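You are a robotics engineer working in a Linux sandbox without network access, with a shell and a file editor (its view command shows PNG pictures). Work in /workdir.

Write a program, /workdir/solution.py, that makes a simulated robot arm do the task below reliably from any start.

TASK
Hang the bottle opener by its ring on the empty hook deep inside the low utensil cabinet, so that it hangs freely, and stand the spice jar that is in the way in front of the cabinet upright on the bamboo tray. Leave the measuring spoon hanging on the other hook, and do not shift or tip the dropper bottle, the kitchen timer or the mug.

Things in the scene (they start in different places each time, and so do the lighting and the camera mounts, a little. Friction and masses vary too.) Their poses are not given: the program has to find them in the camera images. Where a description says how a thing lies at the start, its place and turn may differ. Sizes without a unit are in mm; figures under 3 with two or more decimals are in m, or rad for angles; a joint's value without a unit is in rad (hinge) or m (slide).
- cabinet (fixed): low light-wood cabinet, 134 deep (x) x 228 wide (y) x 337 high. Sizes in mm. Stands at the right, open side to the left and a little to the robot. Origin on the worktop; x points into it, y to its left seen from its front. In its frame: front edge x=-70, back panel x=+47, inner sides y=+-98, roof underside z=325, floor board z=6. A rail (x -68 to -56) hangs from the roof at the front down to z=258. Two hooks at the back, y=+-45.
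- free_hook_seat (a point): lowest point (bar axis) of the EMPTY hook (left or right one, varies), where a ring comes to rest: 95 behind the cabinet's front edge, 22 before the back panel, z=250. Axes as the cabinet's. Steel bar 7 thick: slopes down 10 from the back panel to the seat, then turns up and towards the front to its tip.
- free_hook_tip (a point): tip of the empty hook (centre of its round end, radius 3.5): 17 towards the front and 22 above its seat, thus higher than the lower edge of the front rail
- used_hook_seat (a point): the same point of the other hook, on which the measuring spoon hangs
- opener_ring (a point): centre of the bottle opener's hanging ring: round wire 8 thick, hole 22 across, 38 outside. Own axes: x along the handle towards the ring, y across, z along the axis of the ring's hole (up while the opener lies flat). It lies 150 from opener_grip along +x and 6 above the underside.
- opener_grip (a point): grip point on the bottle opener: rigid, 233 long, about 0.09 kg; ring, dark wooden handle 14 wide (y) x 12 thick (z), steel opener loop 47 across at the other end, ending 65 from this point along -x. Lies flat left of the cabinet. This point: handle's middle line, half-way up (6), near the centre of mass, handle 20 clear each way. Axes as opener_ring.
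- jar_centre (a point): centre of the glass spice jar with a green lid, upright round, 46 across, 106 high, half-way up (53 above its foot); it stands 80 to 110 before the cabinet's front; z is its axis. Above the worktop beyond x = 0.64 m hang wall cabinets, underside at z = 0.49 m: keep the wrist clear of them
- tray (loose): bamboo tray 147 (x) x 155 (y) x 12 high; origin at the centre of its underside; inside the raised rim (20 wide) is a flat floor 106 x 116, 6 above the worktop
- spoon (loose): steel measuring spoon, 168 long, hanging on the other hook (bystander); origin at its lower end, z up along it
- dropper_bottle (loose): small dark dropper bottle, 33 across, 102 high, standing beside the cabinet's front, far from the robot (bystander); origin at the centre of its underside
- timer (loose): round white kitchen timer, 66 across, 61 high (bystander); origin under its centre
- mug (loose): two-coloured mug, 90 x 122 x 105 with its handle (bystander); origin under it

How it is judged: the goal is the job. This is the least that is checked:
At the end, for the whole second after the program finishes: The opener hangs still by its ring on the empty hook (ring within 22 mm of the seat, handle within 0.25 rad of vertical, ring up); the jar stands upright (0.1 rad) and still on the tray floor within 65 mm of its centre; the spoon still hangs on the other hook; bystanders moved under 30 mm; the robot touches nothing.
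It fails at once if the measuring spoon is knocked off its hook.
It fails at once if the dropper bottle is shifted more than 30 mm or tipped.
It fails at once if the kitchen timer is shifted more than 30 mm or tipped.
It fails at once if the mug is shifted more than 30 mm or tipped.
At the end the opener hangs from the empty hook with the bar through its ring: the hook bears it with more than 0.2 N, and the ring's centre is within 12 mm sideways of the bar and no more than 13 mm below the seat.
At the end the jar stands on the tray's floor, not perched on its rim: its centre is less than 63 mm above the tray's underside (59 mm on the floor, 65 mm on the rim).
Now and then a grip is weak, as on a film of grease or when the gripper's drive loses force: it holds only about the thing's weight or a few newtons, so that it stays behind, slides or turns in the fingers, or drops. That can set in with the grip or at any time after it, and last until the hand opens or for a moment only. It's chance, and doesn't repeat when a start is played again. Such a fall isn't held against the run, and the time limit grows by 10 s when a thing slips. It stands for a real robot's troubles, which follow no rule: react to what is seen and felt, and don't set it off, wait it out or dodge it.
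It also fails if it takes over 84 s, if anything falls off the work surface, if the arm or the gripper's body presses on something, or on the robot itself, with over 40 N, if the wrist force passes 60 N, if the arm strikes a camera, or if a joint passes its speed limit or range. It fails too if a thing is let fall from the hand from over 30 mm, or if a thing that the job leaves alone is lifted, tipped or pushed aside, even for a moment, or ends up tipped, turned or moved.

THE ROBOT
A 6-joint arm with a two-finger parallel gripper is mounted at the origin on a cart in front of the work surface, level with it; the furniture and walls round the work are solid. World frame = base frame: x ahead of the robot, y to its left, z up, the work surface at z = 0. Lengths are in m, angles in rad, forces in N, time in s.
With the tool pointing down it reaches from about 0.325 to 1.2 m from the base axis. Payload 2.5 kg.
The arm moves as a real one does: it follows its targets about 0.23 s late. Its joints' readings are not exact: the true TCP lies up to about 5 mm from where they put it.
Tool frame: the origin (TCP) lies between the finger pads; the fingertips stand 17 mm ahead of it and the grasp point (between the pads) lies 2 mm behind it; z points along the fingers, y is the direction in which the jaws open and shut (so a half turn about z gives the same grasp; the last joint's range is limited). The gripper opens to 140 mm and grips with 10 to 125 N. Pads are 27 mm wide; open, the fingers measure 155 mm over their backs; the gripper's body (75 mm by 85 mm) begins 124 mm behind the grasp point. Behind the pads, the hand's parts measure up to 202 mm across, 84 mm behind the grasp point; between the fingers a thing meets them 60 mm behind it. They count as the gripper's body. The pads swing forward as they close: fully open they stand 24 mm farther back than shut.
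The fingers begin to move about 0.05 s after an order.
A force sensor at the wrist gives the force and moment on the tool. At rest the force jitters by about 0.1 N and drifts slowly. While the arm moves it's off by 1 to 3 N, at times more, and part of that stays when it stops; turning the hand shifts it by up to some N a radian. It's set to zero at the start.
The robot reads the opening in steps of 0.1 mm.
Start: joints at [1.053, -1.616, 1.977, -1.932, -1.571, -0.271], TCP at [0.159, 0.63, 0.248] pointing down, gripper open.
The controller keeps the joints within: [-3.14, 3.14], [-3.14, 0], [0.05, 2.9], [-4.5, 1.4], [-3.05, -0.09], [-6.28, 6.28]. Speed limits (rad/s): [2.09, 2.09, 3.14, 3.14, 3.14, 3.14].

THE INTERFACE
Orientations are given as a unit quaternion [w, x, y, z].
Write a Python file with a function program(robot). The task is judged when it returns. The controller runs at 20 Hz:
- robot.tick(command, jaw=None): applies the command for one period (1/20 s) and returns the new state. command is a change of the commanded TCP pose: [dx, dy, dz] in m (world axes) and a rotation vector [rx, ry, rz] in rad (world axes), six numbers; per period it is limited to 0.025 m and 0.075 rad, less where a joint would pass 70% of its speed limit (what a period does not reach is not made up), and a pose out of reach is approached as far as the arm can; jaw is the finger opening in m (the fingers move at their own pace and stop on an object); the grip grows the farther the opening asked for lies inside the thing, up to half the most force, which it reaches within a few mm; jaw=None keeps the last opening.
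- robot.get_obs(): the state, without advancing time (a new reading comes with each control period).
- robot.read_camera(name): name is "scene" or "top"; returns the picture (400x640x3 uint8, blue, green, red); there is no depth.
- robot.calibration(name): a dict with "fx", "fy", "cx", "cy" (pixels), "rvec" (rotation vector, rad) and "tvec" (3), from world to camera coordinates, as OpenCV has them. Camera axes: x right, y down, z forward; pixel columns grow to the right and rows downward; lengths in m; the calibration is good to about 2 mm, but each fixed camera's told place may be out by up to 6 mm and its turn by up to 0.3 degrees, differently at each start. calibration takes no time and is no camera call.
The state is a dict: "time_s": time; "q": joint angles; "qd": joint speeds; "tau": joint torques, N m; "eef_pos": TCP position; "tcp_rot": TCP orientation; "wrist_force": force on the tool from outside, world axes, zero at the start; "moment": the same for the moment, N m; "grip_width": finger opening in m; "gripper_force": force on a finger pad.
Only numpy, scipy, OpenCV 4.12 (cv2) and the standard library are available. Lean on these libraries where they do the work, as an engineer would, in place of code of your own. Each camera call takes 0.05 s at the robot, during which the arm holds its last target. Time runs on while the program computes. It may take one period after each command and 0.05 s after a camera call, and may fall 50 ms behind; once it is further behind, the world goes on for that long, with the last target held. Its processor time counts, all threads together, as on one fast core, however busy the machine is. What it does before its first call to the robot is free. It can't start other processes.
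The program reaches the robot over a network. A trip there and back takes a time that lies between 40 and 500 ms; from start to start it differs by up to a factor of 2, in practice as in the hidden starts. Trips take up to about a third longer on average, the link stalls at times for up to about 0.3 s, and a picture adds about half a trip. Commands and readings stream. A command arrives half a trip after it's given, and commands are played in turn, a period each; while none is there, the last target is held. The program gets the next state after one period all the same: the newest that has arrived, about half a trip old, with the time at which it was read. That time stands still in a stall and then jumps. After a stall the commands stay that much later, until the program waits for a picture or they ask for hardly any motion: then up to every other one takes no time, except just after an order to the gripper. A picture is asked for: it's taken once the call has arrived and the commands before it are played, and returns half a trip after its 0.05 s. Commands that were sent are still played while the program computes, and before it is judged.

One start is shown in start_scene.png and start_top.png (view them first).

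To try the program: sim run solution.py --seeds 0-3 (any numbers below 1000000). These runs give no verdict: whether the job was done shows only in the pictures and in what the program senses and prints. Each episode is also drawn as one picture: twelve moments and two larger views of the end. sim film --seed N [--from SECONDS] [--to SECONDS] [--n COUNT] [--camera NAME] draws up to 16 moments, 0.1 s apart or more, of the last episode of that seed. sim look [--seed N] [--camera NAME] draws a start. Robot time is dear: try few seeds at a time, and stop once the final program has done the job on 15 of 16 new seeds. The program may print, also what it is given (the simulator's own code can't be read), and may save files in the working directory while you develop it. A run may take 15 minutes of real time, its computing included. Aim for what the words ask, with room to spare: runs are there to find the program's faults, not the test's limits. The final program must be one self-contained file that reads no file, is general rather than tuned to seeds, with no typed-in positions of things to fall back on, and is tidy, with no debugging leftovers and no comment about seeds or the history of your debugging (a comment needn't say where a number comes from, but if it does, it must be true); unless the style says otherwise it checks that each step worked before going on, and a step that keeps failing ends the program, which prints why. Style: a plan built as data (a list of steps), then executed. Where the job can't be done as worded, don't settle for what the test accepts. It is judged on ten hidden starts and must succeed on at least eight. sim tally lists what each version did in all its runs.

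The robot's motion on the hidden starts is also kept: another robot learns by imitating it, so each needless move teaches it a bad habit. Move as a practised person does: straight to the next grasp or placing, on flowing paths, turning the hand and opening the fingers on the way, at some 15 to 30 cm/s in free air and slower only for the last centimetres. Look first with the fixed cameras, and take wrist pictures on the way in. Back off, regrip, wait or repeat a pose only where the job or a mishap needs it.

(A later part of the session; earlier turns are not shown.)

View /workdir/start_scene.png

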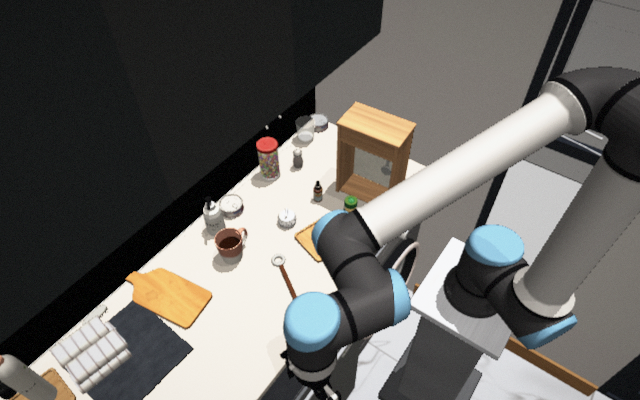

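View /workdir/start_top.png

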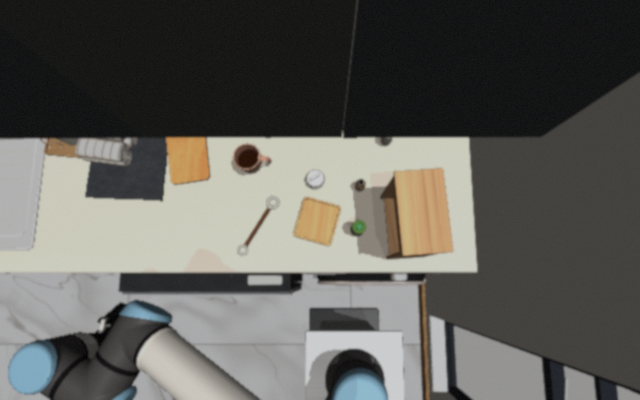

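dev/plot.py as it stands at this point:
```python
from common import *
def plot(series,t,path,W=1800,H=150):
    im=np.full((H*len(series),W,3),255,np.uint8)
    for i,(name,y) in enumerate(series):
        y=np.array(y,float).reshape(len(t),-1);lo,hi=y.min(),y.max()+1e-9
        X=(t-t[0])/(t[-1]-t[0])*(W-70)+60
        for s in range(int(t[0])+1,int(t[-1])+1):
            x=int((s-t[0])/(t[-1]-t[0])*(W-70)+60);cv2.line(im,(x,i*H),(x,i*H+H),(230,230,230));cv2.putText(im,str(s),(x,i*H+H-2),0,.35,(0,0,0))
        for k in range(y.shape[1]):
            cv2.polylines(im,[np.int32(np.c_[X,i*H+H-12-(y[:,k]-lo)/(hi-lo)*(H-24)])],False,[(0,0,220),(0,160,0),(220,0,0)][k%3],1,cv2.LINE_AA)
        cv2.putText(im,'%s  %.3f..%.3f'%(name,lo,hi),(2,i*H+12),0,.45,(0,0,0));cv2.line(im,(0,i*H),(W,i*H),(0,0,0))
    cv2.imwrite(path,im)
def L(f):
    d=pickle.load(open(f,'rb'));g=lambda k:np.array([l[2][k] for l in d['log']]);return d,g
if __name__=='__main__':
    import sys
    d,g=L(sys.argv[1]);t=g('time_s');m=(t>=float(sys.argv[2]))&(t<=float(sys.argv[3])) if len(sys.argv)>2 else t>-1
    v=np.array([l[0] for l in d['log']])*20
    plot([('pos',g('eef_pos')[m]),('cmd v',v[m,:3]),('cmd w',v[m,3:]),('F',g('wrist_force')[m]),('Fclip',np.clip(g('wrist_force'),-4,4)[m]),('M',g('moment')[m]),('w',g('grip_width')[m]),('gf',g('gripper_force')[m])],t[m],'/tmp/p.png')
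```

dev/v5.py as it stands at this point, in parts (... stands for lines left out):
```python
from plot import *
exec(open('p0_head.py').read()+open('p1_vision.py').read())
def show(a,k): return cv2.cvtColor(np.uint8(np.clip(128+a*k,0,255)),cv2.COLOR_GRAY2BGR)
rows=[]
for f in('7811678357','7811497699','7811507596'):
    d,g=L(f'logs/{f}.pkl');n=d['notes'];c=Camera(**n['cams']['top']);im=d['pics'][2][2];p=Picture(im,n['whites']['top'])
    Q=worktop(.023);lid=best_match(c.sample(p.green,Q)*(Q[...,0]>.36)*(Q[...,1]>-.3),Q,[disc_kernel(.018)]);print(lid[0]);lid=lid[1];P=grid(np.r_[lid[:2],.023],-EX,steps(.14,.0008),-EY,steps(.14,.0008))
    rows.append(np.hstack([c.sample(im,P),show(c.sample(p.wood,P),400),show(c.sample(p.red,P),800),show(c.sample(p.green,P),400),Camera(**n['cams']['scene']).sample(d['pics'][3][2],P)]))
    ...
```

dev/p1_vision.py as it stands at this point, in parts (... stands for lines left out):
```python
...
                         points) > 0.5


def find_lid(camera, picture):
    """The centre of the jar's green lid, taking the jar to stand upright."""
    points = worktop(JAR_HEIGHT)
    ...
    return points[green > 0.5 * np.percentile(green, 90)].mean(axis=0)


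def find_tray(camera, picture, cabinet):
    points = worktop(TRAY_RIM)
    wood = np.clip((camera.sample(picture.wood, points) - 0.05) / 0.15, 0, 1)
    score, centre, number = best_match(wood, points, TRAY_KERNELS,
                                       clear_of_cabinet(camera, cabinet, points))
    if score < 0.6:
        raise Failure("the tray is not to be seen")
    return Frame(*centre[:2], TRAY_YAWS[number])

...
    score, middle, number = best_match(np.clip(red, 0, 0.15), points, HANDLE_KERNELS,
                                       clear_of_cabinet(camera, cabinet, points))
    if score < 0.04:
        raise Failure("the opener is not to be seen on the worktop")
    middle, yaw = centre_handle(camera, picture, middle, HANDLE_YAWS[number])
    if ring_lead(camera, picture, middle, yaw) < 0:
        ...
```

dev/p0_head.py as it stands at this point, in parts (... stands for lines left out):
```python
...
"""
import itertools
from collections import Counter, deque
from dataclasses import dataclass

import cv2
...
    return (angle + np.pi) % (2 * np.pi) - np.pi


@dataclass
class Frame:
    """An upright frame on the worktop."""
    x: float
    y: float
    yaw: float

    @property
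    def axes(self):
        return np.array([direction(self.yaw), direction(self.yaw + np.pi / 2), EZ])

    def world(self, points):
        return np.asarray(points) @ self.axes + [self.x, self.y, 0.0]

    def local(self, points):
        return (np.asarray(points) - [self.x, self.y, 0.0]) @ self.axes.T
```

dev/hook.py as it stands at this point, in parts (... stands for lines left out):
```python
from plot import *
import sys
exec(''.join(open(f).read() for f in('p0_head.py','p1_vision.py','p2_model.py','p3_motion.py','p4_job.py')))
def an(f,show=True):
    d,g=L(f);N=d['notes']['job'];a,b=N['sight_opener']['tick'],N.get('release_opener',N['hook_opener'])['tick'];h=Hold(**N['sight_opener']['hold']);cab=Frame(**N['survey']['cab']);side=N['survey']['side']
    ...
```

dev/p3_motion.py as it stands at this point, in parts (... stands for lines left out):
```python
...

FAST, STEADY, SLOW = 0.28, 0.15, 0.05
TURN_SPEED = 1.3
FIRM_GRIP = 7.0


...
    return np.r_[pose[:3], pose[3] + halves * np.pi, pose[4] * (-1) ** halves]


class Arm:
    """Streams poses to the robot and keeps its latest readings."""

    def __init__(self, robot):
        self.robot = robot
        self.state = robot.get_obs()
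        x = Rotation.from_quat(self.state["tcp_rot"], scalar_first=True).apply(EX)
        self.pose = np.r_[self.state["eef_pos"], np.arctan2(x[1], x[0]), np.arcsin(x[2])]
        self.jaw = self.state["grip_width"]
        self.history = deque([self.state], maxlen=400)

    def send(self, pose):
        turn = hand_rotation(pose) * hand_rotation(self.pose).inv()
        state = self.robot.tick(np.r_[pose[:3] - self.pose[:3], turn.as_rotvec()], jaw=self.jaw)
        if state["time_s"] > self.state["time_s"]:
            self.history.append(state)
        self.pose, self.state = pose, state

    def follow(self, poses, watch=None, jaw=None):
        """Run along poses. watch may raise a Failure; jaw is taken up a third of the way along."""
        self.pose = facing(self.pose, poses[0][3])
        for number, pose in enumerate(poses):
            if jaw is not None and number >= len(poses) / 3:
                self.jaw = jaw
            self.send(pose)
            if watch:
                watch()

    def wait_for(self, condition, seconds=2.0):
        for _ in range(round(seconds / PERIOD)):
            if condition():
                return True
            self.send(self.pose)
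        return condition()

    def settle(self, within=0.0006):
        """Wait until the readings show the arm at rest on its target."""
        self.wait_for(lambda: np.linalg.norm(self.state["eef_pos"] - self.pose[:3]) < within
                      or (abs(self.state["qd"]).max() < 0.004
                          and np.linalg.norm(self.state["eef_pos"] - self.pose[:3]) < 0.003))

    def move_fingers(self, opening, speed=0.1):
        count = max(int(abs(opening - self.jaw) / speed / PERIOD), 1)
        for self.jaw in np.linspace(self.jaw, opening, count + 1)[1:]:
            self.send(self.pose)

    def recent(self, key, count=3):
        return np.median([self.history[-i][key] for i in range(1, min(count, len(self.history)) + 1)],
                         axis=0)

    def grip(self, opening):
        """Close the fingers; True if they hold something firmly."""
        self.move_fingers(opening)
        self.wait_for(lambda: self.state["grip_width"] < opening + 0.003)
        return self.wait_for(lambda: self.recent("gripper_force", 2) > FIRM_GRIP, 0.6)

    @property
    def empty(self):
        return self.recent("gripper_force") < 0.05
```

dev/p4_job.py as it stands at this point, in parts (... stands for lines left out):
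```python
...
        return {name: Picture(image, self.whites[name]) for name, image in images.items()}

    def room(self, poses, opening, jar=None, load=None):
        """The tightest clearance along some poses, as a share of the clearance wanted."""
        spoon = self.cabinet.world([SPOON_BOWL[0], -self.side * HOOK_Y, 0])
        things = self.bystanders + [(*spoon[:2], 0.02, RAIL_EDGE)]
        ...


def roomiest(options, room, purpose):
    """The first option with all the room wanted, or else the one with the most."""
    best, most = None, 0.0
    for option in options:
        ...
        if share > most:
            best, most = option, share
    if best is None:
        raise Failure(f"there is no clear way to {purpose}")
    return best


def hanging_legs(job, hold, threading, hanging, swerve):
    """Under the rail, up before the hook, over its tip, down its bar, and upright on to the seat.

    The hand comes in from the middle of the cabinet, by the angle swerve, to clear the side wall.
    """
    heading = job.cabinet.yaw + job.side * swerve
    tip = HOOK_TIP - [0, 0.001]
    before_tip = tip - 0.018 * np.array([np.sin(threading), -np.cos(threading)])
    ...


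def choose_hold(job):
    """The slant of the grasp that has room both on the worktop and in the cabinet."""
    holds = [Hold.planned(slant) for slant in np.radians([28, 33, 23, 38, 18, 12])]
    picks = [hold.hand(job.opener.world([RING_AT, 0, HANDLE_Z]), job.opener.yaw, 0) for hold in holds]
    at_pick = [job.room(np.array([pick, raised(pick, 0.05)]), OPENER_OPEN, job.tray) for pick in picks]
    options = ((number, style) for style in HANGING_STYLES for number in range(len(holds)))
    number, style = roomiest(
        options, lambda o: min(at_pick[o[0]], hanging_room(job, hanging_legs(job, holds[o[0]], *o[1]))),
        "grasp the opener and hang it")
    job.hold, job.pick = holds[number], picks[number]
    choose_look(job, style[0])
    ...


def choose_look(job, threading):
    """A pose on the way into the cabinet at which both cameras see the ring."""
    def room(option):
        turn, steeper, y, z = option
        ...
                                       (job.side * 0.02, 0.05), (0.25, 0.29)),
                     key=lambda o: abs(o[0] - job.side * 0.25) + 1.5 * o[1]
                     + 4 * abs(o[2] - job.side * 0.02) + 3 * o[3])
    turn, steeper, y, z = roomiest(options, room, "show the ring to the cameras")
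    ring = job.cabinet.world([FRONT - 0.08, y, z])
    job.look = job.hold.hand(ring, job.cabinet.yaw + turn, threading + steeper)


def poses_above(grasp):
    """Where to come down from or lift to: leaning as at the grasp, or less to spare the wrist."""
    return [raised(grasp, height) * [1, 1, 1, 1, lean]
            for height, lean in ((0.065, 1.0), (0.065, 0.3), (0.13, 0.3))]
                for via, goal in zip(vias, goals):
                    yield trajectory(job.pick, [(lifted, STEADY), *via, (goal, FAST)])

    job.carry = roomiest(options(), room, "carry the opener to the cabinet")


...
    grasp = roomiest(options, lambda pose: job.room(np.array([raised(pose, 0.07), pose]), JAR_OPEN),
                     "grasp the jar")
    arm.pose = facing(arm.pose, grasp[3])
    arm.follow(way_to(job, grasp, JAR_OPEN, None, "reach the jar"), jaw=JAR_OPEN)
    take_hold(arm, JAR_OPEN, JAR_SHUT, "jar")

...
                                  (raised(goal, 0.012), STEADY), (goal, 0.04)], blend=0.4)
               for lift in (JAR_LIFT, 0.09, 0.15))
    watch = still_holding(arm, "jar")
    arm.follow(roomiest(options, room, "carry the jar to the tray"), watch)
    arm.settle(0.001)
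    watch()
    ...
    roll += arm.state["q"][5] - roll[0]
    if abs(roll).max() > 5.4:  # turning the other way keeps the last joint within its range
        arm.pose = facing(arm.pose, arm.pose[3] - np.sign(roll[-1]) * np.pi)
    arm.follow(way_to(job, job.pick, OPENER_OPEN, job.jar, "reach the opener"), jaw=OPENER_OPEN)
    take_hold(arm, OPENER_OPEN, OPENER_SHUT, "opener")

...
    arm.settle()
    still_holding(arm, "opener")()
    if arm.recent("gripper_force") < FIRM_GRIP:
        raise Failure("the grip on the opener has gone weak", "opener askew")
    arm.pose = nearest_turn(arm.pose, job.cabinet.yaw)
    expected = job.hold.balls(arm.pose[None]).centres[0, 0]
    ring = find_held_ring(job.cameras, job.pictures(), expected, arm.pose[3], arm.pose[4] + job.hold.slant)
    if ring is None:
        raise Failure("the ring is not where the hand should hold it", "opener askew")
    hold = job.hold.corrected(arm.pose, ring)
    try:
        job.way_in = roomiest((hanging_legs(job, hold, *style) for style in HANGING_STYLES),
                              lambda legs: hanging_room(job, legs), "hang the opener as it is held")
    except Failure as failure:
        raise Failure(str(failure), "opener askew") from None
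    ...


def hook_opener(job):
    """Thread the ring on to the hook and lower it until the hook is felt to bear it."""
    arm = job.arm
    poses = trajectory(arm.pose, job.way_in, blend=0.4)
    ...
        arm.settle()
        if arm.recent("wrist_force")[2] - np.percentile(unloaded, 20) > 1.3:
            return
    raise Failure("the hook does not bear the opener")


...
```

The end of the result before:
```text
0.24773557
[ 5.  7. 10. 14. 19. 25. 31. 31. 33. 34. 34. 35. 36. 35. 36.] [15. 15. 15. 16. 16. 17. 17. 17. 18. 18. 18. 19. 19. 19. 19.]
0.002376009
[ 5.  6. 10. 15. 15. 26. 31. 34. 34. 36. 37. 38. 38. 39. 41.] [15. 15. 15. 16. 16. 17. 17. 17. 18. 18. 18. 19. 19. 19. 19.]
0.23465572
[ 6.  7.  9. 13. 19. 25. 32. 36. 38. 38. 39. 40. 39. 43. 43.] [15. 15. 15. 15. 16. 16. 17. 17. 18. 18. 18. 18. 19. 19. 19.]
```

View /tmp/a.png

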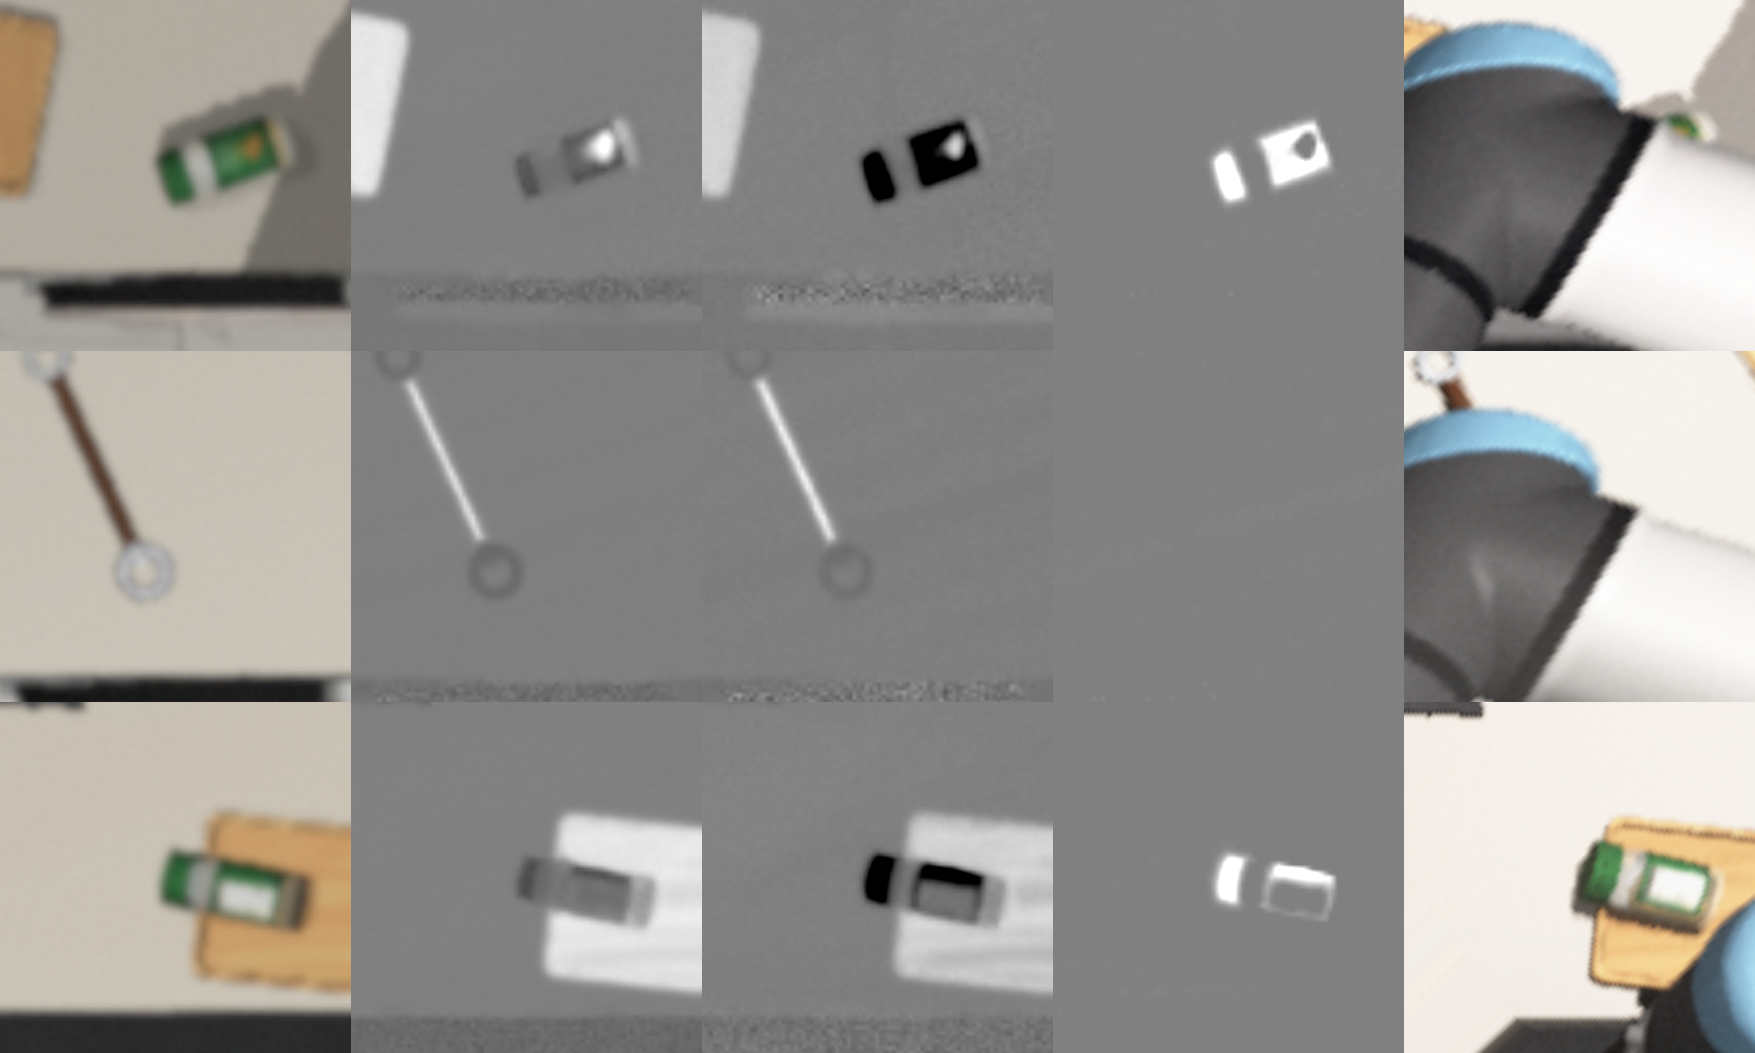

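```bash
cd /workdir/dev; python3 - <<'E'
s=open('p1_vision.py').read()
a=s.index("def find_lid");b=s.index("def find_tray")
s=s[:a]+'''@dataclass
class Jar:
    """Where the jar's middle is above the worktop and, if it has toppled, which way its lid points."""
    x: float
    y: float
    lid_yaw: float = None


def find_green(camera, picture):
    """Roughly where the jar's green lid or label is."""
    points = worktop(JAR_HEIGHT)
    score, place, _ = best_match(camera.sample(picture.green, points), points, [disc_kernel(JAR_RADIUS)])
    if score < 0.05:
        raise Failure("the jar is not to be seen", "out of sight")
    return place


def find_standing_jar(camera, picture):
    points = grid(find_green(camera, picture), EX, steps(0.034, 0.001), EY, steps(0.034, 0.001))
    green = camera.sample(picture.green, points)
    return Jar(*points[green > 0.55 * np.percentile(green, 90)].mean(axis=0)[:2])


def find_dropped_jar(camera, picture):
    """The jar, standing (a green disc) or lying (a green band, a gap, and a partly green label)."""
    rough = find_green(camera, picture)
    rough += (rough - camera.place) * (JAR_HEIGHT - JAR_RADIUS) / (camera.place[2] - JAR_HEIGHT)
    points = grid(rough, EX, steps(0.14, 0.002), EY, steps(0.14, 0.002))
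    green = np.minimum(camera.sample(picture.green, points), 0.15)
    x, y = np.meshgrid(steps(0.08, 0.002), steps(0.08, 0.002), indexing="ij")
    shapes = {None: np.hypot(x, y) < 0.025}
    for yaw in np.radians(np.arange(0, 360, 6)):
        shapes[yaw] = sum(weight * (box(x - at * np.cos(yaw), y - at * np.sin(yaw), half, 0.022, yaw) < 0)
                          for weight, at, half in ((1.0, 0.043, 0.010), (0.6, -0.015, 0.026)))
    fits = {yaw: cv2.minMaxLoc(cv2.matchTemplate(green, cv2.GaussianBlur(np.float32(shape), (0, 0), 1.5),
                                                 cv2.TM_CCOEFF_NORMED)) for yaw, shape in shapes.items()}
    yaw = max(fits, key=lambda key: fits[key][1])
    if yaw is None:
        return find_standing_jar(camera, picture)
    column, row = np.add(fits[yaw][3], len(x) // 2)
    return Jar(*points[row, column, :2], yaw)


'''+s[b:]
s=s.replace('raise Failure("the tray is not to be seen")','raise Failure("the tray is not to be seen", "out of sight")').replace('raise Failure("the opener is not to be seen on the worktop")','raise Failure("the opener is not to be seen on the worktop", "out of sight")')
open('p1_vision.py','w').write(s)

s=open('p3_motion.py').read()
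a=s.index("class Arm:")
s=s[:a].replace("FIRM_GRIP = 7.0","FIRM_GRIP = 6.0\nSENSOR_TO_TIPS = 0.246")+'''class Arm:
    """Streams poses to the robot and keeps its latest readings."""

    def __init__(self, robot):
        self.robot = robot
        self.readings = deque([robot.get_obs()], maxlen=3)
        x = Rotation.from_quat(self.state["tcp_rot"], scalar_first=True).apply(EX)
        self.pose = np.r_[self.state["eef_pos"], np.arctan2(x[1], x[0]), np.arcsin(x[2])]
        self.jaw = self.state["grip_width"]
        self.trail = [self.pose]

    @property
    def state(self):
        return self.readings[-1]

    @property
    def squeeze(self):
        return np.median([state["gripper_force"] for state in self.readings])

    @property
    def weight(self):
        """What the leaning hand and its load seem to weigh at the fingertips.

        This comes from the wrist's moment, which is far steadier than its force.
        """
        weights = []
        for state in self.readings:
            axis = np.cross(EZ, Rotation.from_quat(state["tcp_rot"], scalar_first=True).apply(EZ))
            weights.append(state["moment"] @ axis / (axis @ axis) / SENSOR_TO_TIPS)
        return np.median(weights)

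    def distance_to(self, pose):
        return np.linalg.norm(self.state["eef_pos"] - pose[:3])

    def send(self, pose):
        turn = hand_rotation(pose) * hand_rotation(self.pose).inv()
        state = self.robot.tick(np.r_[pose[:3] - self.pose[:3], turn.as_rotvec()], jaw=self.jaw)
        if state["time_s"] > self.state["time_s"]:
            self.readings.append(state)
        self.pose = pose

    def follow(self, poses, watch=None, jaw=None):
        """Run along poses. watch may raise a Failure; jaw is taken up a third of the way along."""
        self.pose = facing(self.pose, poses[0][3])
        self.trail = [self.pose]
        for number, pose in enumerate(poses):
            if jaw is not None and number >= len(poses) / 3:
                self.jaw = jaw
            self.send(pose)
            self.trail.append(pose)
            if watch:
                watch()

    def retrace(self, watch=None, short_by=0.0):
        """Go back along the last path, at the pace it was run, ending short_by above its start."""
        back = np.array([self.pose] * 3 + self.trail[::-1] + self.trail[:1] * 3)
        back[:, 2] += np.linspace(0, short_by, len(back))
        self.follow(uniform_filter1d(back, 5, axis=0, mode="nearest"), watch)

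    def wait_for(self, condition, seconds=2.0):
        for _ in range(round(seconds / PERIOD)):
            if condition():
                return True
            self.send(self.pose)
        return condition()

    def settle(self, within=0.0006):
        """Wait until the readings show the arm on its target, or resting on something just short of it."""
        def settled():
            resting = all(abs(state["qd"]).max() < 0.005 for state in self.readings)
            return self.distance_to(self.pose) < (0.004 if resting else within)

        if not self.wait_for(settled, 3.0):
            raise Failure("the arm does not reach its target")

    def move_fingers(self, opening, speed=0.12):
        count = max(round(abs(opening - self.jaw) / speed / PERIOD), 1)
        for jaw in np.linspace(self.jaw, opening, count + 1)[1:]:
            self.jaw = float(jaw)
            self.send(self.pose)

    def grip(self, opening):
        """Close the fingers; True if they hold something firmly."""
        self.wait_for(lambda: self.state["grip_width"] > opening + 0.008)
        self.move_fingers(opening)
        self.wait_for(lambda: self.state["grip_width"] < opening + 0.003)
        return self.wait_for(lambda: self.squeeze > FIRM_GRIP, 0.6)


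'''
open('p3_motion.py','w').write(s)
E
cat > p4_job.py <<'E'
# ---------------------------------------------------------------- planning

# The grips are light, so that a thing that meets something gives way in the fingers.
JAR_OPEN, JAR_SHUT = 0.085, 0.0441
OPENER_OPEN, OPENER_SHUT, OPENER_LET_GO = 0.046, 0.0126, 0.030
JAR_GRASP_Z = 0.088
JAR_LIFT = 0.050  # takes the fingers off a jar that stays behind
JAR_SPEED = 0.23  # a jar dropped at this speed tends to stay upright
GRIP_AT = 0.008  # along the handle, which keeps the pads off the loop
TIP_CLEARANCE = 0.003
CLEAR_Z = 0.165  # the fingers pass over everything on the worktop
BORNE = 0.7  # the lift that shows that something else bears the opener


@dataclass
class Hold:
    """How the hand holds a long thing that it picks up lying and turns upright.

    slant is the angle by which the hand leans back towards the thing's head (the opener's ring),
    so that it still points down when the thing is upright. head is the head's place along the
    hand's axes. error is where the cameras see the hand less where its joints put it.
    """
    slant: float
    head: np.ndarray
    error: np.ndarray

    @classmethod
    def planned(cls, slant, ahead, below):
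        """With the lying thing's head that far ahead of and below the TCP."""
        axes = np.array(hand_axes(np.array([0, 0, 0, 0, -slant])))
        return cls(slant, axes @ [ahead, 0, -below], np.zeros(3))

    def hand(self, head, heading, rise):
        """The hand pose that puts the head at a point, the thing rising to it at an angle."""
        pose = np.r_[head - self.error, heading, rise - self.slant]
        pose[:3] -= self.head @ np.array(hand_axes(pose))
        return pose

    def point(self, poses, back=0.0):
        """Where the thing's axis is, that far back from its head."""
        x, y, z = hand_axes(poses)
        offset = self.head + back * np.array([-np.cos(self.slant), 0, np.sin(self.slant)])
        return poses[..., :3] + self.error + offset[0] * x + offset[1] * y + offset[2] * z

    def corrected(self, pose, seen):
        """The hold with the head as seen. A small offset is the arm's and the cameras' error;
        beyond that, the thing has slid or turned in the fingers."""
        hand, thing = np.array(hand_axes(pose)), opener_axes(pose[3], pose[4] + self.slant)
        along, _, through = thing @ (seen - self.point(pose))
        slid = along - np.clip(along / 2, -0.004, 0.004)
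        swung = through - np.clip(through, -0.008, 0.008)
        head = self.head + hand @ ([slid, 0, swung] @ thing)
        turn = np.arctan2(-swung, np.linalg.norm(self.head) + slid)
        return Hold(self.slant + turn, head, seen - pose[:3] - head @ hand)


def opener_balls(hold, poses):
    ring, loop = hold.point(poses), hold.point(poses, RING_AT - LOOP_AT)
    return Balls((ring, ring, RING_RADIUS, 1), (ring, loop, 0.008, 10), (loop, loop, LOOP_RADIUS, 1))


def jar_balls(hold, poses):
    return Balls((hold.point(poses, 0.01), hold.point(poses, JAR_HEIGHT - 0.01), JAR_RADIUS, 4))


class Job:
    """The robot, what is known of the scene, and the moves chosen so far."""

    def __init__(self, robot):
        self.robot, self.arm = robot, Arm(robot)
        self.home = self.arm.pose
        self.cameras = {name: Camera.told(robot.calibration(name)) for name in ("top", "scene")}
        self.whites = {}
        self.cabinet = self.side = self.tray = self.jar = self.opener = None
        self.bystanders = []
        self.jar_placed = self.opener_hung = False
        self.jar_carry = self.hold = self.pick = self.carry = self.look = self.way_in = None

    def pictures(self):
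        images = {name: self.robot.read_camera(name) for name in self.cameras}
        for name in images.keys() - self.whites.keys():
            self.whites[name] = worktop_colour(self.cameras[name], images[name])
        return {name: Picture(image, self.whites[name]) for name, image in images.items()}

    def tray_distance(self, point):
        """How far outside the tray's edge a point is."""
        return box(point[0] - self.tray.x, point[1] - self.tray.y, TRAY_HALF, TRAY_HALF, self.tray.yaw)

    def room(self, poses, opening, load=None, mind_jar=True):
        """The tightest clearance along some poses, as a share of the clearance wanted."""
        spoon = self.cabinet.world([SPOON_BOWL[0], -self.side * HOOK_Y, 0])
        things = self.bystanders + [(*spoon[:2], 0.02, RAIL_EDGE)]
        if mind_jar:
            jar = self.jar if self.jar_placed else self.tray
            things.append((jar.x, jar.y, JAR_RADIUS + 0.002, JAR_HEIGHT + TRAY_FLOOR))
        joints, upper, fore, end = arm_balls(poses)
        shares = [room_around(fore, self.cabinet, things) / 0.025,
                  room_around(end, self.cabinet, things) / 0.025,
                  (end.centres[..., 2] - end.radii).min() / 0.025,
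                  upper.gap_to(end) / 0.04,
                  room_around(finger_balls(poses, opening), self.cabinet, things) / 0.010,
                  np.minimum(joints - JOINT_LOW, JOINT_HIGH - joints)[:, :5].min() / 0.1]
        if load is not None:
            shares.append(room_around(load, self.cabinet, things) / 0.015)
        return min(shares)


def roomiest(options, room, purpose, mishap=None):
    """The first option with all the room wanted, or else the one with the most."""
    best, most = None, 0.0
    for option in options:
        share = room(option)
        if share >= 1:
            return option
        if share > most:
            best, most = option, share
    if best is None:
        raise Failure(f"there is no clear way to {purpose}", mishap)
    return best


def detours(start, goal):
    """Legs to a via point between two poses, the most direct (none) first.

    They pass over things on the worktop, or keep the wrist clear of the wall cabinets by
    drawing the hand in and by timing its travel, its turn and its lean differently.
    """
    timings = [(0.5, 0.5, 0.5), (0.5, 0.75, 0.35), (0.4, 0.25, 0.45), (0.4, 0.85, 0.8),
               (0.8, 0.9, 0.7), (0.15, 0.6, 0.4)]
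    yield []
    for (rise, draw), timing in itertools.product(
            ((0.04, 0.0), (0.04, 0.07), (0.11, 0.0), (0.11, 0.09)), timings):
        via = start + np.repeat(timing, [3, 1, 1]) * (goal - start)
        via[0] -= draw
        yield [(at_height(via, max(start[2], goal[2]) + rise), FAST)]


def poses_above(grasp):
    """Where to come down from or lift to: leaning as at the grasp, or less to spare the wrist."""
    return [raised(grasp, height) * [1, 1, 1, 1, lean]
            for height, lean in ((0.065, 1.0), (0.065, 0.3), (0.13, 0.3))]


def carries(pick, goal, last_legs=()):
    """Paths that lift a thing and turn it on the way to a goal, the most direct first."""
    goals = [nearest_turn(goal, pick[3])]
    if abs(goals[0][3] - pick[3]) > 2.5:
        goals.append(goals[0] - [0, 0, 0, np.sign(goals[0][3] - pick[3]) * 2 * np.pi, 0])
    for lifted in poses_above(pick):
        for vias in zip(*(detours(lifted, goal) for goal in goals)):
            for via, goal in zip(vias, goals):
                down = [(raised(goal, -depth), speed) for depth, speed in last_legs]
                yield trajectory(pick, [(lifted, STEADY), *via, (goal, FAST), *down])


def way_to(job, carry, opening, purpose, mind_jar):
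    """A path for the empty hand: up from among the things, across, and down to where a carry starts."""
    arm, grasp = job.arm, carry[0]
    start = facing(arm.pose, grasp[3])
    roll = arm_joints(np.vstack([np.linspace(start, grasp, 6), carry]))[0][:, 5]
    roll += arm.state["q"][5] - roll[0]
    if abs(roll).max() > 5.4:  # turning the other way keeps the last joint within its range
        start = facing(start, start[3] - np.sign(roll[-1]) * np.pi)
    up = [(at_height(start, CLEAR_Z), STEADY)] if start[2] < CLEAR_Z - 0.01 else []
    options = (trajectory(start, [*up, *via, (above, FAST), (raised(grasp, 0.018), STEADY), (grasp, SLOW)])
               for above in poses_above(grasp)
               for via in detours(at_height(start, max(start[2], CLEAR_Z)), above))
    return roomiest(options, lambda poses: job.room(poses[10::3], opening, mind_jar=mind_jar), purpose)


def standing_jar_carries(job):
    """Ways to take the jar by its top and set it in the middle of the tray."""
    jar = np.array([job.jar.x, job.jar.y, JAR_HEIGHT])
    climb = TRAY_FLOOR if job.tray_distance(jar) > 0 else 0.0
    for lift, lean, turn in itertools.product((JAR_LIFT, 0.15), (0.0, 0.12, 0.24), (0.0, 0.4, -0.4, 0.8, 1.6)):
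        hold = Hold.planned(np.pi / 2 - lean, JAR_HEIGHT - JAR_GRASP_Z, 0.0)
        pick = hold.hand(jar, job.cabinet.yaw + turn, np.pi / 2)
        goal = np.r_[job.tray.x, job.tray.y, pick[2] + climb, pick[3:]]
        legs = [(raised(pick, lift), STEADY), (at_height(goal, pick[2] + lift), JAR_SPEED),
                (raised(goal, 0.012), STEADY), (goal, 0.04)]
        yield hold, trajectory(pick, legs, blend=0.4)


def toppled_jar_carries(job):
    """Ways to take the lying jar by its middle and turn it upright on to the tray."""
    jar = job.jar
    under = TRAY_RIM - 0.003 if job.tray_distance([jar.x, jar.y]) < 0.045 else 0.0
    lid = [jar.x, jar.y, under + JAR_RADIUS] + JAR_HEIGHT / 2 * direction(jar.lid_yaw)
    for count, slant, turn in itertools.product((1, 25), (0.8, 0.6), (0.0, 1.6, -1.6, 3.1)):
        hold = Hold.planned(slant, JAR_HEIGHT / 2 - 0.008, 0.006)
        pick = hold.hand(lid, jar.lid_yaw, 0.0)
        above = hold.hand(job.tray.world([0, 0, TRAY_FLOOR + JAR_HEIGHT + 0.05]), jar.lid_yaw + turn, np.pi / 2)
        for poses in itertools.islice(carries(pick, above, [(0.035, STEADY), (0.05, 0.03)]), count):
            yield hold, poses


def choose_jar_carry(job):
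    def room(option):
        hold, poses = option
        return min(job.room(poses[::4], JAR_SHUT, jar_balls(hold, poses[10::4]), mind_jar=False),
                   job.room(poses[[0, -1]], JAR_OPEN, mind_jar=False))

    options = standing_jar_carries(job) if job.jar.lid_yaw is None else toppled_jar_carries(job)
    job.jar_carry = roomiest(options, room, "bring the jar to the tray")[1]


HANGING_STYLES = [np.radians([threading, hanging, swerve]) for hanging, swerve, threading
                  in itertools.product((89, 84), (15, 11), (65, 70, 60, 75))]
BEFORE_TIP = 2  # the number of the hanging leg that ends in front of the hook's tip


def hanging_legs(job, hold, threading, hanging, swerve):
    """Under the rail, up before the hook, over its tip, down its bar, and upright on to the seat.

    The ring is threaded leaning forward, so that it faces the steep bar. The hand comes in from
    the middle of the cabinet, by the angle swerve, to clear the side wall.
    """
    heading = job.cabinet.yaw + job.side * swerve
    tip = HOOK_TIP - [0, 0.001]
    low = RAIL_EDGE - RING_RADIUS - 0.012
    ring_path = [((FRONT - 0.025, low), 0.014, threading, STEADY),
                 ((-0.032, low), 0.0, threading, STEADY),
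                 (tip - 0.018 * np.array([np.sin(threading), -np.cos(threading)]), 0.0, threading, 0.08),
                 (tip, 0.0, threading, 0.04),
                 (HOOK_SEAT + [-0.002, 0.003], 0.0, threading, 0.035)]
    ring_path += [(HOOK_SEAT + [0.006 * share - 0.002, 0.0015], 0.0, threading + share * (hanging - threading), 0.08)
                  for share in (0.25, 0.5, 0.75, 1.0)]
    ring_path += [(HOOK_SEAT + [0.0025, -0.009], 0.0, hanging, 0.02)]
    return [(hold.hand(job.cabinet.world([x, job.side * (HOOK_Y - inward), z]), heading, rise), speed)
            for (x, z), inward, rise, speed in ring_path]


def hanging_room(job, legs):
    return job.room(np.array([pose for pose, _ in legs]), OPENER_LET_GO)


def choose_hold(job):
    """The slant of the grasp that has room both on the worktop and in the cabinet.

    Returns the angle at which the ring can then be threaded.
    """
    fingers = job.opener.world([[GRIP_AT, side * (OPENER_OPEN / 2 + 0.008), 0] for side in (1, -1)])
    under = TRAY_RIM if min(map(job.tray_distance, fingers)) < 0.01 else 0.0
    holds = [Hold.planned(slant, RING_AT - GRIP_AT,
                          TIP_CLEARANCE + 0.017 * np.cos(slant) + 0.0135 * np.sin(slant) - HANDLE_Z)
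             for slant in np.radians([28, 33, 23, 38, 18, 12])]
    picks = [hold.hand(job.opener.world([RING_AT, 0, under + HANDLE_Z]), job.opener.yaw, 0) for hold in holds]
    at_pick = [job.room(np.array([pick, raised(pick, 0.05)]), OPENER_OPEN) for pick in picks]
    options = ((number, style) for style in HANGING_STYLES for number in range(len(holds)))
    number, style = roomiest(
        options, lambda o: min(at_pick[o[0]], hanging_room(job, hanging_legs(job, holds[o[0]], *o[1]))),
        "grasp the opener and hang it")
    job.hold, job.pick = holds[number], picks[number]
    return style[0]


def choose_look(job, threading):
    """A pose on the way into the cabinet at which both cameras see the ring."""
    def room(pose):
        points = [job.hold.point(pose), job.hold.point(pose, 0.06)]
        view = min(view_room(pose, camera, points) for camera in job.cameras.values()) / 0.035
        if view <= 0:
            return view
        return min(view, job.room(pose[None], HANDLE_WIDTH, opener_balls(job.hold, pose[None])))

    def out_of_the_way(option):
        turn, steeper, y, z = option
        return abs(turn - job.side * 0.25) + 1.5 * steeper + 4 * abs(y - job.side * 0.02) + 3 * z

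    options = itertools.product((-0.15, 0.0, 0.15, 0.3), (0.0, 0.12, 0.24), (job.side * 0.02, 0.05), (0.25, 0.29))
    poses = (job.hold.hand(job.cabinet.world([FRONT - 0.08, y, z]), job.cabinet.yaw + turn, threading + steeper)
             for turn, steeper, y, z in sorted(options, key=out_of_the_way))
    job.look = roomiest(poses, room, "show the ring to the cameras")


def choose_opener_carry(job):
    def room(poses):
        poses = poses[poses[:, 2] > job.pick[2] + 0.03][::3]
        return job.room(poses, HANDLE_WIDTH, opener_balls(job.hold, poses))

    choose_look(job, choose_hold(job))
    job.carry = roomiest(carries(job.pick, job.look), room, "carry the opener to the cabinet")


# ---------------------------------------------------------------- the steps

def survey(job):
    pictures = job.pictures()
    job.cabinet, job.cameras = find_cabinet(job.cameras, pictures)
    job.side = find_free_side(job.cameras["scene"], pictures["scene"], job.cabinet)
    top = job.cameras["top"], pictures["top"]
    job.jar = find_standing_jar(*top)
    job.tray = find_tray(*top, job.cabinet)
    job.opener = find_opener(*top, job.cabinet)
    job.bystanders = find_bystanders(*top, job.cabinet)


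def choose_moves(job):
    if not job.jar_placed:
        choose_jar_carry(job)
    if not job.opener_hung:
        choose_opener_carry(job)


def take_hold(arm, opening, thing):
    if not arm.grip(opening):
        arm.trail = [arm.pose]
        if arm.squeeze < 0.05:
            raise Failure(f"the fingers closed without meeting the {thing}", f"{thing} dropped")
        raise Failure(f"the grip on the {thing} is weak", f"{thing} left behind")


def check_held(arm, thing, grasp):
    """Fail if the fingers are empty. Lost before the hand moved aside, the thing is where it was."""
    if arm.squeeze < 0.05:
        aside = np.linalg.norm(arm.readings[0]["eef_pos"][:2] - grasp[:2])
        if aside < 0.004 and arm.distance_to(grasp) < (0.06 if thing == "jar" else 0.035):
            raise Failure(f"the {thing} stayed behind", f"{thing} left behind")
        raise Failure(f"the {thing} slipped from the fingers", f"{thing} dropped")


def reach_jar(job):
    job.arm.follow(way_to(job, job.jar_carry, JAR_OPEN, "reach the jar", mind_jar=False), jaw=JAR_OPEN)


def grip_jar(job):
    take_hold(job.arm, JAR_SHUT, "jar")


def carry_jar(job):
    arm = job.arm
    arm.follow(job.jar_carry, lambda: check_held(arm, "jar", job.jar_carry[0]))
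    arm.settle(0.001)
    check_held(arm, "jar", job.jar_carry[0])


def release_jar(job):
    job.arm.move_fingers(JAR_OPEN, 0.16)
    job.jar, job.jar_placed = Jar(job.tray.x, job.tray.y), True


def reach_opener(job):
    job.arm.follow(way_to(job, job.carry, OPENER_OPEN, "reach the opener", mind_jar=True), jaw=OPENER_OPEN)


def grip_opener(job):
    take_hold(job.arm, OPENER_SHUT, "opener")


def carry_opener(job):
    arm = job.arm
    arm.follow(job.carry, lambda: check_held(arm, "opener", job.pick))


def sight_ring_in_hand(job):
    """See where the ring really is, relative to the cabinet, and lay out the way in from there."""
    arm = job.arm
    arm.settle()
    check_held(arm, "opener", job.pick)
    if arm.squeeze < FIRM_GRIP:
        raise Failure("the grip on the opener has gone weak", "opener askew")
    arm.pose = nearest_turn(arm.pose, job.cabinet.yaw)
    ring = find_held_ring(job.cameras, job.pictures(), job.hold.point(arm.pose),
                          arm.pose[3], arm.pose[4] + job.hold.slant)
    if ring is None:
        raise Failure("the ring is not where the hand should hold it", "opener askew")
    hold = job.hold.corrected(arm.pose, ring)
    job.way_in = roomiest((hanging_legs(job, hold, *style) for style in HANGING_STYLES),
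                          lambda legs: hanging_room(job, legs), "hang the opener as it is held", "opener askew")
    job.hold = hold


def hook_opener(job):
    """Thread the ring on to the hook and lower it until the hook is felt to bear it."""
    arm = job.arm
    weight, force = arm.weight, arm.state["wrist_force"]
    tip_x = job.cabinet.local(job.way_in[BEFORE_TIP + 1][0][:3])[0]

    def check_fingers():
        if arm.squeeze < 0.05:
            raise Failure("the opener slipped from the fingers at the cabinet", "opener dropped inside")

    def watch():
        check_fingers()
        if job.cabinet.local(arm.state["eef_pos"])[0] > tip_x:
            return
        if arm.squeeze < FIRM_GRIP:
            raise Failure("the grip on the opener went weak on the way in", "hook missed")
        if (np.linalg.norm(arm.state["wrist_force"] - force) > 12
                or (arm.distance_to(job.way_in[BEFORE_TIP][0]) < 0.012 and weight - arm.weight > BORNE)):
            raise Failure("the opener touched something on the way in", "hook missed")

    arm.follow(trajectory(arm.pose, job.way_in, blend=0.4), watch)
    trail = arm.trail
    for lower in (0.0, 0.004, 0.004):
        if lower:
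            arm.follow(trajectory(arm.pose, [(raised(arm.pose, -lower), 0.02)], blend=0.2))
            arm.trail = trail = trail + arm.trail
        arm.settle()
        check_fingers()
        if weight - arm.weight > BORNE:
            return
    raise Failure("the hook does not bear the opener", "hook missed")


def release_opener(job):
    """Let go, and draw the fingers back along themselves and out of the cabinet."""
    arm = job.arm
    arm.move_fingers(OPENER_LET_GO, 0.06)
    job.opener_hung = True
    back = arm.pose - np.r_[0.05 * hand_axes(arm.pose)[2], 0, 0]
    arm.follow(trajectory(arm.pose, [(back, 0.1), (job.look, STEADY)]))


def opener_seen_hanging(job, picture):
    """Whether the handle shows under the free hook; None if that place is out of view."""
    camera = job.cameras["scene"]
    ends = job.cabinet.world([[HOOK_SEAT[0], job.side * HOOK_Y, z] for z in (0.085, 0.125)])
    sight = np.linspace(ends, ends + 0.15 * (camera.place - ends), 40)[3:]
    walls = box_distance(job.cabinet.local(sight)[:, :, None], *CABINET_BOXES[:4].swapaxes(0, 1))
    if walls.min() < 0.008 or view_room(job.arm.pose, camera, ends) < 0.015:
        return None
    return handle_contrast(camera, picture, ends) > 0.04


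def jar_seen_on_tray(job, pictures):
    """Whether the lid shows above the tray's floor; None if that place is out of view."""
    lid = np.array([job.jar.x, job.jar.y, JAR_HEIGHT + TRAY_FLOOR])
    for name, camera in job.cameras.items():
        if view_room(job.arm.pose, camera, [lid]) > 0.03:
            near = grid(lid, EX, steps(0.04, CELL), EY, steps(0.04, CELL))
            green = camera.sample(pictures[name].green, near)
            return cv2.blur(green, (7, 7))[6:-6, 6:-6].max() > 0.1
    return None


def inspect(job):
    job.arm.settle(0.004)
    pictures = job.pictures()
    if opener_seen_hanging(job, pictures["scene"]) is False:
        job.opener_hung = False
        raise Failure("the opener is not on the hook", "opener dropped")
    if jar_seen_on_tray(job, pictures) is False:
        raise Failure("the jar does not stand on the tray", "jar dropped")


# ---------------------------------------------------------------- after a mishap

def return_to_jar(job):
    job.arm.move_fingers(JAR_OPEN, 0.25)
    job.arm.retrace()


def return_to_opener(job):
    job.arm.move_fingers(OPENER_OPEN, 0.25)
    job.arm.retrace()


def back_out(job):
    job.arm.retrace()


def back_out_empty(job):
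    job.arm.move_fingers(OPENER_LET_GO, 0.25)
    job.arm.retrace()


def lay_opener_back(job):
    """Lay the opener where it was picked up; the worktop turns it flat in the light grip."""
    arm = job.arm
    arm.pose, arm.trail = facing(arm.pose, job.carry[-1][3]), list(job.carry)
    arm.retrace(lambda: check_held(arm, "opener", job.look), short_by=0.003)
    arm.settle(0.002)
    arm.move_fingers(OPENER_OPEN)


def stand_back(job, shares=(0.3, 0.45, 0.6, 0.8, 1.0)):
    """Move towards the start pose until the top camera sees the worktop round the hand's place."""
    arm = job.arm
    if arm.jaw < JAR_OPEN and arm.pose[2] < CLEAR_Z:
        arm.move_fingers(min(arm.jaw + 0.02, JAR_OPEN), 0.25)
    start = arm.pose
    points = worktop(0.0)[15::12, ::12].reshape(-1, 3)
    points = points[np.linalg.norm(points[:, :2] - arm.state["eef_pos"][:2], axis=1) < 0.25]
    up = at_height(start, max(start[2], CLEAR_Z))
    goals = [np.r_[start[:2] + share * (job.home - start)[:2], job.home[2], start[3], 0.0] for share in shares]
    goal = next((pose for pose in goals[:-1] if view_room(pose, job.cameras["top"], points) > 0.01
                 and job.room(pose[None], arm.jaw) >= 1), goals[-1])
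    options = (trajectory(start, [(lifted, STEADY), *via, (goal, FAST)])
               for lifted in (up, up * [1, 1, 1, 1, 0.3]) for via in detours(lifted, goal))
    arm.follow(roomiest(options, lambda poses: job.room(poses[12::3], arm.jaw), "stand back"))
    arm.settle(0.004)


def go_home(job):
    stand_back(job, shares=(1.0,))


def look_again(job):
    """Find whichever of the tray, the jar and the opener are in view and may have moved."""
    pictures = job.pictures()
    top = job.cameras["top"], pictures["top"]
    if not job.jar_placed or jar_seen_on_tray(job, pictures) is False:
        job.jar = find_dropped_jar(*top)
        if view_room(job.arm.pose, top[0], [job.tray.world([0, 0, 0])]) > 0.1:
            job.tray = find_tray(*top, job.cabinet)
        job.jar_placed = job.jar.lid_yaw is None and job.tray_distance([job.jar.x, job.jar.y]) < 0.022 - TRAY_HALF
    job.opener_hung = job.opener_hung or bool(opener_seen_hanging(job, pictures["scene"]))
    if not job.opener_hung:
        job.opener = find_opener(*top, job.cabinet)


def step_away(job):
    """Clear the hand from the jar when that was the last thing to be put in its place."""
    if job.arm.jaw == JAR_OPEN and job.arm.pose[2] < CLEAR_Z:
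        stand_back(job)


# ---------------------------------------------------------------- the plan

class Step(NamedTuple):
    name: str
    action: Callable
    unless: str = None  # the Job's flag that makes this step unnecessary


PLAN = [
    Step("look at the scene", survey),
    Step("choose the moves", choose_moves),
    Step("reach for the jar", reach_jar, "jar_placed"),
    Step("grip the jar", grip_jar, "jar_placed"),
    Step("carry the jar to the tray", carry_jar, "jar_placed"),
    Step("let go of the jar", release_jar, "jar_placed"),
    Step("reach for the opener", reach_opener, "opener_hung"),
    Step("grip the opener", grip_opener, "opener_hung"),
    Step("carry the opener to the cabinet", carry_opener, "opener_hung"),
    Step("sight the ring", sight_ring_in_hand, "opener_hung"),
    Step("hook the ring on", hook_opener, "opener_hung"),
    Step("let go of the opener", release_opener, "opener_hung"),
    Step("step away", step_away),
    Step("check the job", inspect),
]

STAND_BACK = [Step("stand back", stand_back), Step("look again", look_again)]

# For each mishap: the steps that deal with it, and the step at which the plan then goes on.
RECOVERIES = {
    "jar left behind": ([Step("return to the jar", return_to_jar)], grip_jar),
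    "jar dropped": (STAND_BACK, choose_moves),
    "opener left behind": ([Step("return to the opener", return_to_opener)], grip_opener),
    "opener dropped": (STAND_BACK, choose_moves),
    "opener askew": ([Step("lay the opener back", lay_opener_back), *STAND_BACK], choose_moves),
    "hook missed": ([Step("back out", back_out)], sight_ring_in_hand),
    "opener dropped inside": ([Step("back out", back_out_empty), *STAND_BACK], choose_moves),
    "out of sight": ([Step("clear the view", go_home), Step("look again", look_again)], choose_moves),
}
TRIES = 4


def execute(job):
    """Run the plan, recovering from mishaps, until it is done or a step keeps failing."""
    todo, failures = deque(PLAN), Counter()
    while todo:
        step = todo.popleft()
        if step.unless and getattr(job, step.unless):
            continue
        try:
            step.action(job)
        except Failure as failure:
            failures[step.name] += 1
            print(f"{job.arm.state['time_s']:.1f} s, {step.name}: {failure}")
            if failure.mishap is None or step is PLAN[0] or failures[step.name] >= TRIES:
                print("Giving up: the job is not done.")
                return
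            remedy, resume = RECOVERIES[failure.mishap]
            todo = deque(remedy + PLAN[[s.action for s in PLAN].index(resume):])
    print(f"{job.arm.state['time_s']:.1f} s: the jar is on the tray and the opener on its hook.")


def program(robot):
    execute(Job(robot))
E
sed -i 's/^from dataclasses import dataclass$/from dataclasses import dataclass\nfrom typing import Callable, NamedTuple/' p0_head.py
cat > trace.py <<'E'


def _wrap(step):
    def act(job):
        try: step.action(job)
        finally:
            N=NOTES.setdefault('steps',[])
            N.append(dict(name=step.action.__name__,tick=len(job.robot.log),npic=len(job.robot.pics),hold=job.hold and vars(job.hold).copy(),pose=job.arm.pose,cab=job.cabinet and vars(job.cabinet),side=job.side,cams={n:vars(c) for n,c in job.cameras.items()},whites=job.whites,way=job.way_in,tray=job.tray and vars(job.tray),jar=job.jar and vars(job.jar),opener=job.opener and vars(job.opener)))
    return act
class _S(Step):
    pass
_exec=execute
def execute(job):
    global RECOVERIES
    m={}
    def w(s):
        if s.action not in m: m[s.action]=_wrap(s)
        return s._replace(action=m[s.action])
    PLAN[:]=[w(s) for s in PLAN]
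    RECOVERIES={k:([w(s) for s in r],m[a]) for k,(r,a) in RECOVERIES.items()}
    _exec(job)
E
cat > build.sh <<'E'
cd /workdir/dev; cat p[0-4]*.py > ../solution.py; cat ../solution.py trace.py $1 rec.py > logged.py
E
sh build.sh; cat > tj.py <<'E'
from plot import *
exec(open('../solution.py').read())
for f in('7811678357','7811507596'):
    d,g=L(f'logs/{f}.pkl');n=d['notes'];c=Camera(**n['cams']['top']);print(find_dropped_jar(c,Picture(d['pics'][2][2],n['whites']['top'])))
bad=0
for s in list(range(12))+list(range(100,148)):
    d=load(s);c=Camera.told(d['cal_top']);bad+=find_dropped_jar(c,Picture(d['top'],worktop_colour(c,d['top']))).lid_yaw is not None
print(bad)
E
python3 tj.py; cd ..; sim run dev/logged.py --seeds 0,2,5,11
```

```text
Jar(x=np.float64(0.4287711918696935), y=np.float64(-0.02710683703081218), lid_yaw=np.float64(1.8849555921538759))
Jar(x=np.float64(0.4355908571156627), y=np.float64(0.5413219787236575), lid_yaw=np.float64(1.361356816555577))
0
seed 0: ran (24.74 s, 0.24 s of it while the program computed)
  peaks (forces smoothed over 0.04 s; joint_speed as a share of its limit): {'wrist_N': 22.48, 'joint_speed': 0.37}
  printed:
    23.0 s: the jar is on the tray and the opener on its hook.
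    LOG /workdir/dev/logs/8035433963.pkl
seed 2: ran (25.6 s, 0.31 s of it while the program computed)
  peaks (forces smoothed over 0.04 s; joint_speed as a share of its limit): {'wrist_N': 26.57, 'joint_speed': 0.51}
  printed:
    23.9 s: the jar is on the tray and the opener on its hook.
    LOG /workdir/dev/logs/8035521907.pkl
seed 5: ran (23.65 s, 0.48 s of it while the program computed)
  peaks (forces smoothed over 0.04 s; joint_speed as a share of its limit): {'wrist_N': 23.0, 'joint_speed': 0.3}
  printed:
    21.9 s: the jar is on the tray and the opener on its hook.
    LOG /workdir/dev/logs/8035737479.pkl
seed 11: ran (26.52 s, 0.25 s of it while the program computed)
  peaks (forces smoothed over 0.04 s; joint_speed as a share of its limit): {'wrist_N': 23.12, 'joint_speed': 0.47}
  printed:
    24.9 s: the jar is on the tray and the opener on its hook.
    LOG /workdir/dev/logs/8035427146.pkl
seed 0 drawn, picture: /workdir/pics/film_22_0.png
seed 2 drawn, picture: /workdir/pics/film_22_2.png
seed 5 drawn, picture: /workdir/pics/film_22_5.png
seed 11 drawn, picture: /workdir/pics/film_22_11.png
4 run
```

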